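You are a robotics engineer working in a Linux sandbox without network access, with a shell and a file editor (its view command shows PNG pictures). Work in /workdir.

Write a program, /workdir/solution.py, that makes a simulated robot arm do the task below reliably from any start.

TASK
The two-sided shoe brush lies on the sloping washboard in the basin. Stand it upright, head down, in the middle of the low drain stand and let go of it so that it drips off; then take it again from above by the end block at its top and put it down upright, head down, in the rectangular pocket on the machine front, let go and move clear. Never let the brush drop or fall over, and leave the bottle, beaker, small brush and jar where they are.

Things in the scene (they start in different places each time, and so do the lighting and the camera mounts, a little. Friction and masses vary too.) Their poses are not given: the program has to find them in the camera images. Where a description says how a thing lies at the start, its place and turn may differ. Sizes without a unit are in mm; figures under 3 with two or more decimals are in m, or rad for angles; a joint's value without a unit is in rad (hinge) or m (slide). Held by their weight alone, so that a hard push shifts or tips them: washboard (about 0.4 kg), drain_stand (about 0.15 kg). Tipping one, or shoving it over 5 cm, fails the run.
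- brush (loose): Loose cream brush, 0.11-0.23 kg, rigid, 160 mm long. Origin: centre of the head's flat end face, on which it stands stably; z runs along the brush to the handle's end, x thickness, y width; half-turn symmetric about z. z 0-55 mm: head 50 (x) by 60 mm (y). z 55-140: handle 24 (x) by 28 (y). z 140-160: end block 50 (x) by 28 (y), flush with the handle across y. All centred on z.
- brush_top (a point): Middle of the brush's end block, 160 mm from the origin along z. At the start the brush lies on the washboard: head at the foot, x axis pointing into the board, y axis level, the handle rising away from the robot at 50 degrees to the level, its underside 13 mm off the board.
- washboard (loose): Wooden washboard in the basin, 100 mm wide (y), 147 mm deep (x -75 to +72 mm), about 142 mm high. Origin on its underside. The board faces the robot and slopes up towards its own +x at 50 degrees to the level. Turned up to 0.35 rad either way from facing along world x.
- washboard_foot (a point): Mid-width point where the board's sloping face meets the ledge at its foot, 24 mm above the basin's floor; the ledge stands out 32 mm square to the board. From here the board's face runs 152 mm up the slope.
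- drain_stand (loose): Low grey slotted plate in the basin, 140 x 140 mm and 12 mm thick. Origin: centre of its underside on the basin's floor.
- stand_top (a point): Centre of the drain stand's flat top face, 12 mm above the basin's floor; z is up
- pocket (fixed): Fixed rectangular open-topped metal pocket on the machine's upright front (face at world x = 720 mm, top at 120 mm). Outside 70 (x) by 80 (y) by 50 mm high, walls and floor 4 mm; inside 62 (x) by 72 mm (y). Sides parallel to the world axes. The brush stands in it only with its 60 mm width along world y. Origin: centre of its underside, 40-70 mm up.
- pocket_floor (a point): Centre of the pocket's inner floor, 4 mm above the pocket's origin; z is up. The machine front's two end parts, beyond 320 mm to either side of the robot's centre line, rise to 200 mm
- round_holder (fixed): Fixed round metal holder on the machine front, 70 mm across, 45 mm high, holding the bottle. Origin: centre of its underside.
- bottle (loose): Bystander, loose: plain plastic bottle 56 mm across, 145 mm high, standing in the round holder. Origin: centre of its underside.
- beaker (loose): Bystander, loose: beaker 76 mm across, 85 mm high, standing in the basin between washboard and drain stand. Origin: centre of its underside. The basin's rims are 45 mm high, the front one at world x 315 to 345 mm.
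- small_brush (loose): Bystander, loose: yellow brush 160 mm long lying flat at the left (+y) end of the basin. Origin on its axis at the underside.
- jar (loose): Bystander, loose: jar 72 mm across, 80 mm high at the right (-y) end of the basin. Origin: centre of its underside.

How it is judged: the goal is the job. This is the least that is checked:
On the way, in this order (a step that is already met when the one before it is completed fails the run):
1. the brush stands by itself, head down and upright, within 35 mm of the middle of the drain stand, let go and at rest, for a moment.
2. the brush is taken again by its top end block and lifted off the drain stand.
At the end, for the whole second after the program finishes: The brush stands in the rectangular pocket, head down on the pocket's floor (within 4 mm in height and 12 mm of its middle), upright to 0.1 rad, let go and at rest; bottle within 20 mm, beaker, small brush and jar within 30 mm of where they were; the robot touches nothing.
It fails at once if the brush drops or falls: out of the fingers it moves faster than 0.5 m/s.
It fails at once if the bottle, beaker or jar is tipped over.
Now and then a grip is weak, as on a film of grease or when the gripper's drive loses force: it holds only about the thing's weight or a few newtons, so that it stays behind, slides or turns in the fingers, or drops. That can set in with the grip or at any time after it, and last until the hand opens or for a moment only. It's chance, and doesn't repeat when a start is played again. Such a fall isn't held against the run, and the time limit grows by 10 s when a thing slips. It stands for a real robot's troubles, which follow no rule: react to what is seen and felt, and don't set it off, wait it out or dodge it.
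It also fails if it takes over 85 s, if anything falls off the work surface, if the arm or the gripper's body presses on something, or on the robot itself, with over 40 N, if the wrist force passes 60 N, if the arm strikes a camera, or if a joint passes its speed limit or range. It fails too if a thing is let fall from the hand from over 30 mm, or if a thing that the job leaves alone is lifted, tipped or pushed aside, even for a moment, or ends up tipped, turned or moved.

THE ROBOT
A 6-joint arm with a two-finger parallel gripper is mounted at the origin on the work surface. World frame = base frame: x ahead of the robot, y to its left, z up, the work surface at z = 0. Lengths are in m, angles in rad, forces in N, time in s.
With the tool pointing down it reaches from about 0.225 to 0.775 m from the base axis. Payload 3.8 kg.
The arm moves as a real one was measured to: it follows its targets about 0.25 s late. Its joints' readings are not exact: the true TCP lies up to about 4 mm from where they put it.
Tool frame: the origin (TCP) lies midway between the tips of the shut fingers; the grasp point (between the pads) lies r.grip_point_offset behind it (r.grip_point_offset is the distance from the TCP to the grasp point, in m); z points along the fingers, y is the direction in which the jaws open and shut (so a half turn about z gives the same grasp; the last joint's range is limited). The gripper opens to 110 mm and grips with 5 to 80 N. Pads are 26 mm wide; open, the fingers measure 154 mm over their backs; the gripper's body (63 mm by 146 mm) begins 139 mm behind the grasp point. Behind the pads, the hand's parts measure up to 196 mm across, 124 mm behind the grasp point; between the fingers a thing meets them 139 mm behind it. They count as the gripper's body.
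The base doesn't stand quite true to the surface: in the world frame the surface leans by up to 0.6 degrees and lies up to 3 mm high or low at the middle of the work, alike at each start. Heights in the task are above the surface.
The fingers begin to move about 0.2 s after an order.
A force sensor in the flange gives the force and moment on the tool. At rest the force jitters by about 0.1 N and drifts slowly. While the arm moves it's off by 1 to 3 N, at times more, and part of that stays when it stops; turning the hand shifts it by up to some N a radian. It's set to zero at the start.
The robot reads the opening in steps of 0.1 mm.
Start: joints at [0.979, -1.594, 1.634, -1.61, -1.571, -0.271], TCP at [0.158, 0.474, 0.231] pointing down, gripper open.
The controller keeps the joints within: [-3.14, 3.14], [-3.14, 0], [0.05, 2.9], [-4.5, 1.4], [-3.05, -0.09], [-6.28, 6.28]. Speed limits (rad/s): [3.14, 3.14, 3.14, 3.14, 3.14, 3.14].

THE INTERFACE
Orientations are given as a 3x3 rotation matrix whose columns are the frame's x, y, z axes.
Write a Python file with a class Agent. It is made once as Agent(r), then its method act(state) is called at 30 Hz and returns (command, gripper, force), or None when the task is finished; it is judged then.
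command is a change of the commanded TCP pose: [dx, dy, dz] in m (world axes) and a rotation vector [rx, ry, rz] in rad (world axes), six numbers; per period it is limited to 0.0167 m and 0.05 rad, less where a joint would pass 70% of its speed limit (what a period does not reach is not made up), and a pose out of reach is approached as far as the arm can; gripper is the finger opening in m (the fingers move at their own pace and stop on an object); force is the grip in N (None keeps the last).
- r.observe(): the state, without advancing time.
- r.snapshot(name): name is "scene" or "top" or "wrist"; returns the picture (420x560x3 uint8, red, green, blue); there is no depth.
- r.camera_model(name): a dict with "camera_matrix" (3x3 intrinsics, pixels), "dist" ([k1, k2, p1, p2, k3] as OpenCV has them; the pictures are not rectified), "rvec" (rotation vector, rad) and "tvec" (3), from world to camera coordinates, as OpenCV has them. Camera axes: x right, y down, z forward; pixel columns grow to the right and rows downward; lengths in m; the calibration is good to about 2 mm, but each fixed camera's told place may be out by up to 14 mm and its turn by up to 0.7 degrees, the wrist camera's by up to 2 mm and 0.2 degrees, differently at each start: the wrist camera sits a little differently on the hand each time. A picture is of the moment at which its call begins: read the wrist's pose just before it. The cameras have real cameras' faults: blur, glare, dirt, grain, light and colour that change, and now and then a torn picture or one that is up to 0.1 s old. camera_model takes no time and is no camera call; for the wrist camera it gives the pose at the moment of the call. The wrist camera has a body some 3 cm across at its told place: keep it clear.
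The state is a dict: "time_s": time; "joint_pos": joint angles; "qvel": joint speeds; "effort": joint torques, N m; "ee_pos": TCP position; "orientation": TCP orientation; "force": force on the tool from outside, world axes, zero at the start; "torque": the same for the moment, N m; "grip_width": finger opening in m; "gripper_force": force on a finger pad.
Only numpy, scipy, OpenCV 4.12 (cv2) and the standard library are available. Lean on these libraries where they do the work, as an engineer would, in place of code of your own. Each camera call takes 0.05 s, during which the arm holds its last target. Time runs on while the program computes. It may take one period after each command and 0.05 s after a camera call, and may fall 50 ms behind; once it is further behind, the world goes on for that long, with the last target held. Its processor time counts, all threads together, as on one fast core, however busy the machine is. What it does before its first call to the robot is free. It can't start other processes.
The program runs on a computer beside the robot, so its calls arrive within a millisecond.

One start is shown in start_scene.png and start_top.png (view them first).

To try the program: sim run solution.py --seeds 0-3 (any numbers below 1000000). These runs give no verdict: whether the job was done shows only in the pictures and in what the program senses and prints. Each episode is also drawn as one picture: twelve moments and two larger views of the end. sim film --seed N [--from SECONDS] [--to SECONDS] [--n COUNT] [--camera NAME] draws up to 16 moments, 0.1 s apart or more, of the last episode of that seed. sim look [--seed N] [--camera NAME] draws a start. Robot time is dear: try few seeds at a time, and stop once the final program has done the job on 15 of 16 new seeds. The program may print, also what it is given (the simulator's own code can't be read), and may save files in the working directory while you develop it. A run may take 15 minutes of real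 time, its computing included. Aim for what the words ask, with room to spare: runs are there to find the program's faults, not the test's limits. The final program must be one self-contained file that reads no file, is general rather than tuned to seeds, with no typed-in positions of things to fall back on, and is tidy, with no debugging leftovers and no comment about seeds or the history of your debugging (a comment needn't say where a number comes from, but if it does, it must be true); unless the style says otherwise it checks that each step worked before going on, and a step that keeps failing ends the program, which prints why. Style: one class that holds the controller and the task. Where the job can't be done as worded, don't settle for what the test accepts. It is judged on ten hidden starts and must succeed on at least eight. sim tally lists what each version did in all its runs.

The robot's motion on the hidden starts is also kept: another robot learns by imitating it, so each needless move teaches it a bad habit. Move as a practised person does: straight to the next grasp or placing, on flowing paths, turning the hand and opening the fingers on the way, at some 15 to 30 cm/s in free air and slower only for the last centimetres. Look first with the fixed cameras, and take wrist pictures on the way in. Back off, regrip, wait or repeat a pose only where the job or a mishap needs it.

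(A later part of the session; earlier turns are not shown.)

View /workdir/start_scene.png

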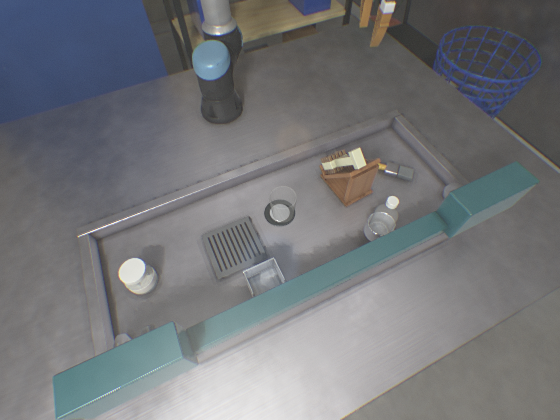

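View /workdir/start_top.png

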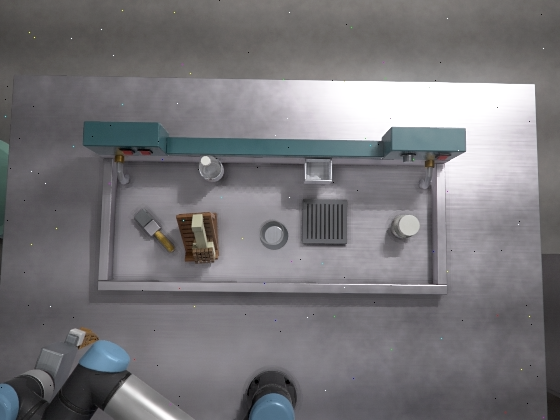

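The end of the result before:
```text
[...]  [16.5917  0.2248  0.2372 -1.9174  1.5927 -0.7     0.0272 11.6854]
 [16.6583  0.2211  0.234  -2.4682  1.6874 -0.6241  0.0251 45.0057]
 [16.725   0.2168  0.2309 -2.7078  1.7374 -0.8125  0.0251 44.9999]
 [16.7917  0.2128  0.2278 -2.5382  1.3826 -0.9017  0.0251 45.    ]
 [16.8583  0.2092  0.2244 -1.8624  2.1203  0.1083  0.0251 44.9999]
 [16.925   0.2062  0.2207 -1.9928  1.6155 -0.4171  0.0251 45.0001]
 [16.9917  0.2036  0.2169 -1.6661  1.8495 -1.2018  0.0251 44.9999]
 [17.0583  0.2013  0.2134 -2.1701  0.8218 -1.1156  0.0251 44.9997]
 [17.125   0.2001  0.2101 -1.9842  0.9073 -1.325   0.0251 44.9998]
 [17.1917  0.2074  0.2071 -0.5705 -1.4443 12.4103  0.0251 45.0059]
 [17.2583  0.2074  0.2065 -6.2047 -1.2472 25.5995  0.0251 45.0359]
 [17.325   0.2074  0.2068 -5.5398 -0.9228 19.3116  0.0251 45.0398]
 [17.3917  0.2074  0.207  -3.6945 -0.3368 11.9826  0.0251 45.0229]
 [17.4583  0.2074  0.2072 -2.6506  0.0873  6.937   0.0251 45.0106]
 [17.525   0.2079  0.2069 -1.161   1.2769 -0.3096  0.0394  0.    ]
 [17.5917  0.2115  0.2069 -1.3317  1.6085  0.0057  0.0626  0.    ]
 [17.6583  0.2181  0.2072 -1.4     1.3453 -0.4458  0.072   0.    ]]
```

```bash
cd /workdir; cat -n solution.py; awk 'length>120' solution.py | wc -l
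```

```text
     1	"""Stand the shoe brush on the drain stand, then take it by its top and put it in the pocket.
     2	
     3	The fixed cameras give first guesses; box models fitted to wrist pictures correct them on the
     4	way in.  The hand's path is a sum of overlapping smooth strokes, so that corners and corrections
     5	blend into one motion.  Lengths are in m, poses are 4x4 matrices, and a "posture" is the hand's
     6	[x, y, z, yaw, pitch, roll], with all angles zero when it points down, camera away from the base.
     7	"""
     8	from types import SimpleNamespace
     9	
    10	import cv2
    11	import numpy as np
    12	from scipy.spatial.transform import Rotation
    13	
    14	cv2.setNumThreads(1)
    15	
    16	# Boxes as (lower corner, upper corner) in the thing's own frame.
    17	BRUSH_BODY = [((-.012, -.030, 0), (.012, .030, .055)),
    18	              ((-.012, -.014, .055), (.012, .014, .140)),
    19	              ((-.025, -.014, .140), (.025, .014, .160))]
    20	BRISTLES = [((-.025, -.029, .001), (-.012, .029, .054)), ((.012, -.029, .001), (.025, .029, .054))]
    21	BRUSH_MIDDLE = np.array([0, 0, .11])    # point about which the brush's pose is varied
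    22	BRUSH_LENGTH = .160
    23	BOARD_LEAN = np.radians(40)             # of the brush on the washboard, from the vertical
    24	BOARD_HEIGHT = .040                     # of the brush's origin on the washboard
    25	STAND_HEIGHT = .012
    26	SLOT_PITCH = .0137
    27	FRONT_X, FRONT_TOP = .720, .120           # the machine front
    28	POCKET_HALF = (.035, .040)
    29	POCKET_X = FRONT_X - POCKET_HALF[0]
    30	RIM_HEIGHTS = np.arange(.084, .129, .002)   # at which the pocket's rim may be
    31	POCKET_DEPTH = .046
    32	BASIN_X = np.arange(.33, .76, .002)     # grid of the plan views
    33	BASIN_Y = np.arange(-.50, .50, .002)
    34	
    35	DOWN = Rotation.from_euler("y", np.pi)
    36	PERIOD = 1 / 30
    37	SPEED, ACCELERATION = .30, .9
    38	TURN_SPEEDS = np.array([1.1, .75, .75])  # yaw, pitch, roll
    39	WRIST_OFFSET = .24                      # from the fingertips back to the arm's wrist
    40	WRIST_ROOM = .335                       # a low wrist nearer to the base's axis may touch the base
    41	CARRY_HEIGHT = .165                     # of the brush's lowest point: above washboard and pocket
    42	BOTTLE_FREE_X = .58                     # a carried brush nearer than this passes the bottle
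    43	STAND_FREE_X = .612                     # a brush set down nearer than this is clear of the holders
    44	HOVER_HEIGHT = .23                      # of the empty fingertips: above all that is in the basin
    45	STANDING = .25                          # lean up to which the brush is taken by its top
    46	CREEP_SPEED = .014
    47	GRIP_FORCE, FIRM_FORCE = 25., 45.
    48	OPENING = .075
    49	TOUCH_FORCE = 3.5
    50	BUMP_FORCE = 10.
    51	MAX_MISHAPS = 7
    52	
    53	
    54	class Mishap(Exception):
    55	    """A step went wrong in a way that another try may mend."""
    56	
    57	
    58	class Failure(Exception):
    59	    """The job cannot go on."""
    60	
    61	
    62	def make_pose(position, rotation=Rotation.identity()):
    63	    pose = np.eye(4)
    64	    pose[:3, :3], pose[:3, 3] = rotation.as_matrix(), position
    65	    return pose
    66	
    67	
    68	def transform(pose, points):
    69	    return np.asarray(points) @ pose[:3, :3].T + pose[:3, 3]
    70	
    71	
    72	def grid(*axes):
    73	    return np.stack(np.meshgrid(*axes, indexing="ij"), -1).reshape(-1, len(axes))
    74	
    75	
    76	def span(half, step):
    77	    return np.arange(-round(half / step), round(half / step) + 1) * step
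    78	
    79	
    80	def unit(vectors):
    81	    return vectors / (np.linalg.norm(vectors, axis=-1, keepdims=True) + 1e-12)
    82	
    83	
    84	def posture_to_pose(posture):
    85	    return make_pose(posture[:3], Rotation.from_euler("ZYX", posture[3:]) * DOWN)
    86	
    87	
    88	def pose_to_posture(pose):
    89	    return np.r_[pose[:3, 3], (Rotation.from_matrix(pose[:3, :3]) * DOWN).as_euler("ZYX")]
    90	
    91	
    92	def hand_pose(state):
    93	    return make_pose(state["ee_pos"], Rotation.from_matrix(state["orientation"]))
    94	
    95	
    96	def wrist_radius(posture):
    97	    return np.linalg.norm(transform(posture_to_pose(posture), (0, 0, -WRIST_OFFSET))[:2])
    98	
    99	
   100	def lean(brush):
   101	    return np.arccos(np.clip(brush[2, 2], -1, 1))
   102	
   103	
   104	def turned(brush, rotvec, centre=None):
   105	    """The brush's pose turned about a point, by default its middle."""
   106	    turn = Rotation.from_rotvec(rotvec)
   107	    centre = transform(brush, BRUSH_MIDDLE) if centre is None else centre
   108	    return make_pose(centre - turn.apply(centre), turn) @ brush
   109	
   110	
   111	def separation(brush, other):
   112	    """How far apart two poses put the brush's ends and sides, at most."""
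   113	    points = [(0, 0, 0), (.025, 0, BRUSH_LENGTH), (-.025, 0, BRUSH_LENGTH)]
   114	    return np.linalg.norm(transform(brush, points) - transform(other, points), axis=1).max()
   115	
   116	
   117	def consensus(sightings, distance):
   118	    """Of (estimate, doubt) pairs, the estimate nearest to all, the surer ones counting more."""
   119	    return min(sightings, key=lambda one: sum(distance(one[0], other) / doubt for other, doubt in sightings))[0]
   120	
   121	
   122	def project(view, points):
   123	    local = transform(view.from_world, points)
   124	    flat = local[..., :2] / np.maximum(local[..., 2:], .02)
   125	    r2 = np.minimum(flat[..., :1] ** 2 + flat[..., 1:] ** 2, 2)
   126	    k1, k2, _, _, k3 = view.dist
   127	    return flat * (1 + r2 * (k1 + r2 * (k2 + r2 * k3))) * np.diag(view.matrix)[:2] + view.matrix[:2, 2]
   128	
   129	
   130	def sample(image, pixels):
   131	    return cv2.remap(image, pixels.astype(np.float32), None, cv2.INTER_LINEAR,
   132	                     borderMode=cv2.BORDER_REPLICATE)
   133	
   134	
   135	def pixel_slopes(view, points, motions):
   136	    """How fast the points' pixels move with each of several motions: (motion, point, 2)."""
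   137	    return (project(view, points + 1e-4 * motions) - project(view, points)) / 1e-4
   138	
   139	
   140	def plan_view(view, image, height):
   141	    """The picture redrawn on the basin's grid, as if all of it lay at the given height."""
   142	    points = np.stack(np.broadcast_arrays(BASIN_X[:, None], BASIN_Y[None], height), -1)
   143	    return sample(image, project(view, points))
   144	
   145	
   146	def plan_peak(score):
   147	    row, column = np.unravel_index(score.argmax(), score.shape)
   148	    return np.array([BASIN_X[row], BASIN_Y[column]])
   149	
   150	
   151	def box_solid(lower, upper, shrink=.0007):
   152	    """A box as a convex solid: the points with normals @ point <= offsets."""
   153	    return np.vstack([np.eye(3), -np.eye(3)]), np.r_[upper, np.negative(lower)] - shrink
   154	
   155	
   156	def blocked(eye, points, solids):
   157	    """Which of the sight lines from the eye to the points pass through one of the solids."""
   158	    hit = np.zeros(len(points), bool)
   159	    for normals, offsets in solids:
   160	        rate = (points - eye) @ normals.T + 1e-12
   161	        crossing = (offsets - normals @ eye) / rate
   162	        hit |= (np.where(rate < 0, crossing, 0).max(1).clip(0)
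   163	                < np.where(rate > 0, crossing, 1).min(1).clip(None, 1))
   164	    return hit
   165	
   166	
   167	def brush_edges():
   168	    """Points on the brush body's edges, each with its direction and its two faces' normals."""
   169	    rows = []
   170	    for box in BRUSH_BODY:
   171	        middle, half = np.mean(box, 0), np.ptp(box, axis=0) / 2
   172	        for axis in range(3):
   173	            along, first, second = np.roll(np.eye(3), -axis, 0)
   174	            count = round(half[axis] / (.0012 if box is BRUSH_BODY[-1] else .0025))
   175	            for a, b, c in grid((np.arange(count) + .5) / count * 2 - 1, (-1, 1), (-1, 1)):
   176	                point = middle + half * (a * along + b * first + c * second)
   177	                if not any(np.all(point > np.add(other[0], -1e-4)) and np.all(point < np.add(other[1], 1e-4))
   178	                           for other in BRUSH_BODY if other is not box):
   179	                    rows.append((point, along, b * first, c * second))
   180	    for side, y in grid((-1, 1), span(.012, .003)):     # where the handle meets the bristles
   181	        rows.append(((side * .0122, y, .055), (0, 1, 0), (side, 0, 0), (0, 0, -1)))
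   182	    return np.array(rows)
   183	
   184	
   185	def pocket_edges():
   186	    """Points and directions on the pocket's rim, outside and inside, and around its floor."""
   187	    rows = []
   188	    for half in ((*POCKET_HALF, 0), (.031, .036, 0), (.031, .036, -POCKET_DEPTH)):
   189	        for along, across in (np.eye(3)[[0, 1]], np.eye(3)[[1, 0]]):
   190	            for a, b in grid(np.linspace(-.9, .9, 14), (-1, 1)):
   191	                rows.append(((a * along + b * across + (0, 0, 1)) * half, along))
   192	    return np.array(rows)
   193	
   194	
   195	BRUSH_EDGES, POCKET_EDGES = brush_edges(), pocket_edges()
   196	BODY_SOLIDS = [box_solid(*box) for box in BRUSH_BODY]
   197	BRISTLE_SOLIDS = [box_solid(*box) for box in BRISTLES]
   198	BRUSH_SOLIDS = BODY_SOLIDS + BRISTLE_SOLIDS
   199	POCKET_SOLIDS = [box_solid((x0, y0, -.05), (x1, y1, 0)) for x0, y0, x1, y1 in (
   200	    (-.035, -.04, -.031, .04), (.031, -.04, .035, .04), (-.035, -.04, .035, -.036), (-.035, .036, .035, .04))]
   201	FRONT_SOLID = box_solid((FRONT_X, -1, 0), (1, 1, FRONT_TOP))
   202	
   203	
   204	class Agent:
   205	    def __init__(self, r):
   206	        self.r = r
   207	        self.state = self.previous = None
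   208	        self.opening = OPENING
   209	        self.strokes = []       # moves under way; they add up
   210	        self.base = None        # posture from which the strokes count
   211	        self.goal = None        # posture at which they end
   212	        self.sent = None        # pose commanded so far
   213	        self.clock = 0.         # the strokes' time
   214	        self.still = 0          # periods for which nothing has moved
   215	        self.forces = []        # latest readings
   216	        self.looked = -1.       # time of the last wrist picture
   217	        self.fixed = []         # the fixed cameras' first views
   218	        self.anchors = {}       # corrections to the fixed cameras' places
   219	        self.brush = None       # pose in which the brush rests, or last rested
   220	        self.held = None        # its pose in the hand, while it is held
   221	        self.wary = False       # whether something has gone wrong since it was gripped
   222	        self.stand = None       # middle of the stand's top
   223	        self.rim = None         # middle of the pocket's rim
   224	        self.rim_votes = np.zeros(len(RIM_HEIGHTS))
   225	        self.script = self._script()
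   226	
   227	    def act(self, state):
   228	        self.previous, self.state = self.state or state, state
   229	        return next(self.script, None)
   230	
   231	    # ------------------------------------------------------------------ seeing
   232	
   233	    def _look(self, name, count=1):
   234	        """Take a picture (the median of several from a fixed camera) with all that goes with it."""
   235	        state, model = self.r.observe(), self.r.camera_model(name)
   236	        pictures = [self.r.snapshot(name) for _ in range(count)]
   237	        view = self._make_view(name, state, model, pictures[0] if count == 1 else np.median(pictures, 0))
   238	        view.from_world = view.from_world @ self.anchors.get(name, np.eye(4))
   239	        return view
   240	
   241	    @staticmethod
   242	    def _make_view(name, state, model, picture):
   243	        view = SimpleNamespace(name=name, state=state, matrix=model["camera_matrix"], dist=model["dist"],
   244	                               from_world=make_pose(model["tvec"], Rotation.from_rotvec(model["rvec"])),
   245	                               tool=hand_pose(state),
   246	                               image=cv2.GaussianBlur(picture.astype(np.float32), (0, 0), .7))
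   247	        # Most of the basin is grey steel, which gives the white balance.
   248	        if name == "wrist":
   249	            steel = view.image[:260:8, ::8].reshape(-1, 3)
   250	        else:
   251	            steel = sample(view.image, project(view, grid(BASIN_X[:180:6], BASIN_Y[::8], [0]))[None])[0]
   252	        steel = steel[steel.max(1) <= max(235, np.median(steel))] + 2
   253	        grey = np.median(steel / steel.mean(1, keepdims=True), 0) * np.median(steel)
   254	        # Maps, from 0 to 1, of how cream and how wooden each pixel looks.
   255	        red, green, blue = (channel / float(level) + .08 for channel, level
   256	                            in zip(cv2.split(cv2.blur(view.image, (3, 3))), grey))
   257	        total = red + green + blue
   258	        redness, yellowness = (red - green) / total, (green - blue) / total
   259	        view.cream = (np.clip(yellowness / .02 - .3, 0, 1) * np.clip(2 - abs(redness) / .02, 0, 1)
   260	                      * np.clip(4 - yellowness / .04, 0, 1))
   261	        view.wood = np.clip(redness / .03 - .5, 0, 1)
   262	        view.brushness = view.cream - .5 * view.wood
   263	        return view
   264	
   265	    def _doubt(self, view, point):
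   266	        """How far blur and a late picture may displace a point that the wrist camera sees."""
   267	        now, before = (transform(view.from_world @ view.tool @ np.linalg.inv(hand), point)
   268	                       for hand in (view.tool, hand_pose(self.previous)))
   269	        sideways = np.linalg.norm(np.cross(now - before, unit(now)))
   270	        return .001 + .04 * sideways / max(view.state["time_s"] - self.previous["time_s"], PERIOD)
   271	
   272	    @staticmethod
   273	    def _hidden(view, points, held=None):
   274	        """Which world points are out of the picture, or behind the fingers or the held brush."""
   275	        pixels = project(view, points)
   276	        hidden = np.any((pixels < 4) | (pixels > np.subtract(view.image.shape[1::-1], 5)), 1)
   277	        eye = np.linalg.inv(view.from_world)[:3, 3]
   278	        gap = view.state["grip_width"] / 2
   279	        fingers = [(np.array([(1, 0, 0), (-1, 0, 0), (0, -side, 0), (0, side, .42), (0, 0, -1)]),
   280	                    np.array([.015, .015, -gap - .001, gap + .004, .16])) for side in (-1, 1)]
   281	        for pose, solids in [(view.tool, fingers)] + ([] if held is None else [(view.tool @ held, BRUSH_SOLIDS)]):
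   282	            inverse = np.linalg.inv(pose)
   283	            hidden |= blocked(transform(inverse, eye), transform(inverse, points), solids)
   284	        return hidden
< truncated lines 285-623 >
...623	            if wrist_radius(posture) > WRIST_ROOM:
   624	                break
   625	        return posture
   626	
   627	    def _stands_at(self, spot, within):
   628	        """Whether the resting brush stands upright on the spot."""
   629	        offset = self.brush[:3, 3] - spot
   630	        return lean(self.brush) < .1 and np.linalg.norm(offset[:2]) < within and abs(offset[2]) < .025
   631	
   632	    def _take(self, doubt, tumbled=False):
   633	        """Come down on the resting brush, known to within `doubt`, and close the fingers on it."""
   634	        grasp, sightings = self._grasp(self.brush), []
   635	        sure, unseen = doubt < .01, "the brush is not where it was expected"
   636	        if wrist_radius(grasp) < WRIST_ROOM - .02:
   637	            raise Failure("the brush lies too near the robot's base to be taken")
   638	
   639	        def watch(view):
   640	            nonlocal grasp
   641	            blur = self._doubt(view, transform(self.brush, BRUSH_MIDDLE))
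   642	            if sure and blur > .005:
   643	                return
   644	            pose = self._sight_brush(view, self.brush, doubt if len(sightings) < 2 else min(doubt, .012), tumbled)
   645	            if pose is None:
   646	                return
   647	            sightings.append((pose, blur))
   648	            self.brush = consensus(sightings[-4:], separation)
   649	            change = self._grasp(self.brush) - grasp
   650	            change[3] = (change[3] + np.pi) % (2 * np.pi) - np.pi
   651	            if np.linalg.norm(change[:3]) > .7 * blur or np.linalg.norm(change[3:]) > 20 * blur:
   652	                self._stroke(change, least=.45)
   653	                grasp = grasp + change
   654	
   655	        self.opening = .06 if tumbled else OPENING
   656	        clearance = .055 if sure else max(HOVER_HEIGHT - grasp[2], .07)
   657	        self._stroke(grasp + (0, 0, clearance, 0, 0, 0) - self.goal)
   658	        yield from self._until(lambda: self._left() < .07)
   659	        if sure:
   660	            yield from self._until(lambda: self._left() < .008)
   661	        else:
   662	            yield from self._until(lambda: self._left() < .03 and len(sightings) > 2 * tumbled, watch, 3., why=unseen)
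   663	        self._stroke((0, 0, -clearance), .07 if tumbled else .14, least=.75)
   664	        yield from self._until(lambda: self._arrived(.012), watch)
   665	        yield from self._until(lambda: len(sightings) > 1, watch, 1.5, why=unseen)
   666	        yield from self._until(lambda: self._left() < .001 and self._arrived(.004))
   667	        self.opening = 0.
   668	        if self.rim is None:
   669	            yield from self._survey()
   670	        yield from self._until(lambda: self.state["gripper_force"] > .6 * GRIP_FORCE or self.state["grip_width"] < .015,
   671	                               patience=1., limit=3 * BUMP_FORCE, why="the grip is weak")
   672	        if not .018 < self.state["grip_width"] < .034:
   673	            raise Mishap("the fingers did not close on the brush")
   674	        # The pads centre the brush and square it up.
   675	        held = np.linalg.inv(hand_pose(self.state)) @ self.brush
   676	        jaws = held[:3, abs(held[1, :2]).argmax()]
   677	        held = turned(held, np.cross(jaws * np.sign(jaws[1]), (0, 1, 0)))
   678	        held[1, 3] = 0
   679	        self.held = held
   680	
   681	    def _survey(self):
   682	        """True up the fixed cameras on the brush, then find the stand and the pocket."""
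   683	        for view in self.fixed:
   684	            yield from self._tick()
   685	            self.anchors[view.name] = self._anchor(view, self.brush)
   686	            view.from_world = view.from_world @ self.anchors[view.name]
   687	        yield from self._tick()
   688	        self.stand = self._find_stand(self.fixed)
   689	        yield from self._tick()
   690	        self.rim = self._find_pocket(self.fixed)
   691	        yield from self._tick()
   692	        self._sight_pocket(self.fixed[1], .001)
   693	
   694	    def _slip_watch(self):
   695	        """A check for wrist pictures that the held brush still looks as it did at first."""
   696	        first, alarms = None, 0
   697	        tolerance = .004 if abs(self.held[2, 2]) > .97 else .008
   698	
   699	        def check(view):
   700	            nonlocal first, alarms
   701	            held, share = self._sight_held(view, self.held)
   702	            if first is None and share > .4 and separation(held, self.held) < .01:
   703	                first = held
   704	            moved = np.array([transform(held - (self.held if first is None else first), point)
   705	                              for point in ((0, 0, 0), (0, 0, BRUSH_LENGTH))])
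   706	            slipped = share < .25 or abs(moved[0, 0]) > tolerance or abs(moved[1, 0]) > .003 or abs(moved[1, 2]) > .005
   707	            alarms = alarms + 1 if slipped else 0
   708	            if alarms > 1:
   709	                raise Mishap("the brush slipped in the fingers")
   710	            if alarms:
   711	                self.looked = -1.   # the picture may have been torn: take another at once
   712	
   713	        return check
   714	
   715	    def _spot(self, into_pocket):
   716	        """Where the brush's head is to stand."""
   717	        if into_pocket:
   718	            return self.rim - (0, 0, POCKET_DEPTH)
   719	        return self.stand - (np.clip(self.stand[0] - STAND_FREE_X, 0, .015), 0, 0)
   720	
   721	    def _put(self, into_pocket):
   722	        """Carry the brush to the stand or the pocket, set it down upright and let go."""
   723	        placing, rims, check_grip = self._placing(self._spot(into_pocket)), [], self._slip_watch()
   724	
   725	        def watch(view):
   726	            nonlocal placing
   727	            check_grip(view)
   728	            blur = self._doubt(view, self.rim)
   729	            rim = self._sight_pocket(view, blur) if blur < .008 else None
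   730	            if rim is None:
   731	                return
   732	            self.rim[2] = rim[2]
   733	            if into_pocket and np.linalg.norm((view.tool[:3, 3] - rim)[:2]) < .07:
   734	                rims.append((rim[:2], blur))
   735	                self.rim[:2] = consensus(rims[-4:], lambda one, other: np.linalg.norm(one - other))
   736	            change = self._placing(self._spot(into_pocket)) - placing
   737	            if np.linalg.norm(change[:2]) > .4 * blur + .0004 or abs(change[2]) > .003:
   738	                placing = placing + change
   739	                self._stroke(change if lowering else change[:2], least=.45)
   740	
   741	        def go_to_height(above, speed):
   742	            self._stroke((0, 0, placing[2] + above - self.goal[2]), min(speed, .07) if self.wary and lowering else speed)
   743	
   744	        lowering = False
   745	        if np.linalg.norm((placing - self.goal)[:2]) > .03:
   746	            go_to_height(CARRY_HEIGHT - self._spot(into_pocket)[2], .25)
   747	            yield from self._until(lambda: self._left() < .06, watch)
   748	        else:
   749	            go_to_height(max(self.goal[2] - placing[2], .01 + POCKET_DEPTH * into_pocket), .1)
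   750	        change = (placing - self.goal) * (1, 1, 0, 1, 1, 1)
   751	        middle = self.goal[0] + change[0] / 2
   752	        self._stroke(change, SPEED / (1 + self.wary),
   753	                     bow=(min(BOTTLE_FREE_X - middle, 0) * .8 * (abs(change[1]) > .15), 0, 0))
   754	        yield from self._until(lambda: self._left() < .04 and self._turn_left() < .2, watch)
   755	        self.brush, lowering = posture_to_pose(placing) @ self.held, True
   756	        if into_pocket:
   757	            go_to_height(POCKET_DEPTH + .012, .08)
   758	            yield from self._until(lambda: self._left() < .012 and self._arrived(.004, 2) and len(rims) > 1,
   759	                                   watch, 4., why="the pocket is not where it was expected")
   760	            go_to_height(.005, .08)
   761	            yield from self._until(lambda: self.state["ee_pos"][2] < placing[2] + POCKET_DEPTH + .004, watch)
   762	        else:
   763	            go_to_height(.005, .2)
   764	            yield from self._until(lambda: self._left() < .02, check_grip)
   765	        yield from self._until(lambda: self._left() < .003 or self._push()[2] > 2 * TOUCH_FORCE, limit=np.inf)
   766	        while self._push()[2] < TOUCH_FORCE and self.goal[2] > placing[2] - .025:
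   767	            self.base[2] -= CREEP_SPEED * PERIOD
   768	            self.goal[2] -= CREEP_SPEED * PERIOD
   769	            yield from self._tick()
   770	        if self.state["ee_pos"][2] > placing[2] + .025:
   771	            raise Mishap("the brush met something on the way down")
   772	        self._halt(np.r_[self.goal[:2], self.state["ee_pos"][2] + .0003, self.goal[3:]])
   773	        self.brush, self.held = hand_pose(self.state) @ self.held, None
   774	        yield from self._pause(.06)
   775	        self.opening = OPENING
   776	        yield from self._until(lambda: self.state["grip_width"] > .032, limit=np.inf)
   777	        self.wary = False
   778	
   779	    def _leave(self):
   780	        """Rise clear of the brush and see that it stands where it was put."""
   781	        sightings = []
   782	
   783	        def watch(view):
   784	            pose = self._sight_brush(view, self.brush, .008)
   785	            if pose is not None:
   786	                sightings.append(pose)
   787	
   788	        self._stroke((0, 0, max(self.brush[2, 3] + BRUSH_LENGTH + .055 - self.goal[2], 0)), .2)
   789	        yield from self._until(lambda: self._arrived(.05), limit=np.inf)
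   790	        yield from self._until(lambda: self._arrived(.005) and sightings, watch, 2.,
   791	                               why="the brush does not stand where it was put")
   792	        self.brush = sightings[-1]
   793	
   794	    def _stop(self):
   795	        """Come to rest, backing off from whatever the hand presses on."""
   796	        posture = pose_to_posture(self.sent)
   797	        if np.linalg.norm(self._push()) > TOUCH_FORCE:
   798	            posture[:3] = self.state["ee_pos"] + .008 * unit(self._push())
   799	        self._halt(posture)
   800	        yield from self._pause(.45)
   801	
   802	    def _recover_held(self):
   803	        """Find how the brush now sits in the hand, or let go of it if it still rests where it was."""
   804	        self.wary = True
   805	        self.held = self._find_held(self._look("wrist"), self._look("scene"))
   806	        yield from self._tick()
   807	        if separation(hand_pose(self.state) @ self.held, self.brush) < .012:
   808	            self.held = None
   809	        elif lean(self.brush) > STANDING and self.goal[2] < HOVER_HEIGHT + .03:
   810	            # Its head may still be trailing on what it lay on.
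   811	            self._stroke((0, 0, HOVER_HEIGHT + .06 - self.goal[2]), .12)
   812	            yield from self._until(lambda: self._arrived(.003))
   813	            yield from self._recover_held()
   814	
   815	    def _recover_loose(self):
   816	        """Open the hand and find the brush again.  Returns whether it has tumbled."""
   817	        self.opening, self.wary = OPENING, False
   818	        yield from self._pause(.45)
   819	        pose = self._sight_brush(self._look("wrist"), self.brush, .014)
   820	        if pose is not None:
   821	            self.brush = pose
   822	            return False
   823	        self._stroke((0, 0, max(HOVER_HEIGHT + .03 - self.goal[2], 0)))
   824	        yield from self._until(lambda: self._left() < .03, limit=np.inf)
   825	        side = np.copysign(max(abs(self.goal[1]), .22), self.goal[1])
   826	        self._stroke(np.array([.26, side, HOVER_HEIGHT + .03, 0, 0, 0]) - self.goal)
   827	        yield from self._until(lambda: self._arrived(.02))
   828	        self.brush = self._find_fallen_brush([self._look(name, 3) for name in ("top", "scene")])
   829	        yield from self._tick()
   830	        return True
   831	
   832	    def _in_pocket(self):
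   833	        return self.rim is not None and self._stands_at(self.rim - (0, 0, POCKET_DEPTH), .012)
   834	
   835	    def _job(self):
   836	        self.fixed = [self._look("top", 3), self._look("scene", 3)]
   837	        self.brush = self._find_brush_on_board(self.fixed[0])
   838	        yield from self._tick()
   839	        doubt, tumbled, drained, mishaps, upset = .03, False, False, 0, False
   840	        while True:
   841	            try:
   842	                if upset:
   843	                    yield from self._stop()
   844	                    if self.held is not None:
   845	                        yield from self._recover_held()
   846	                    if self.held is None:
   847	                        tumbled = (yield from self._recover_loose()) or tumbled
   848	                        doubt = .02 if tumbled else .008
   849	                        if drained and self._in_pocket():
   850	                            if not tumbled:
   851	                                yield from self._leave()
   852	                            return
   853	                    upset = False
   854	                if self.held is None:
   855	                    yield from self._take(doubt, tumbled)
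   856	                    drained = drained or self._stands_at(self.stand, .03)
   857	                    into_pocket = drained and lean(self.brush) < STANDING
   858	                elif into_pocket:
   859	                    # A doubtful grip is renewed on the stand unless the pocket is nearer.
   860	                    to_pocket, to_stand = np.linalg.norm((self.goal[:3] - [self.rim, self.stand])[:, :2], axis=1)
   861	                    into_pocket = to_pocket < to_stand
   862	                yield from self._put(into_pocket)
   863	                doubt, tumbled = .008, False
   864	                if into_pocket:
   865	                    yield from self._leave()
   866	                    if self._in_pocket():
   867	                        return
   868	                    raise Mishap("the brush is not seated in the pocket")
   869	            except Mishap as mishap:
   870	                mishaps, upset = mishaps + 1, True
   871	                print(f"{self.state['time_s']:.1f} s: {mishap}")
   872	                if mishaps > MAX_MISHAPS:
   873	                    raise Failure(f"{mishaps} mishaps, the last being that {mishap}") from None
   874	
   875	    def _script(self):
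   876	        self.sent = hand_pose(self.state)
   877	        self._halt(pose_to_posture(self.sent))
   878	        self.forces = [self.state["force"]]
   879	        try:
   880	            yield from self._job()
   881	            print("Done: the brush stands in the pocket.")
   882	        except Failure as failure:
   883	            print(f"Stopped: {failure}.")
2
```

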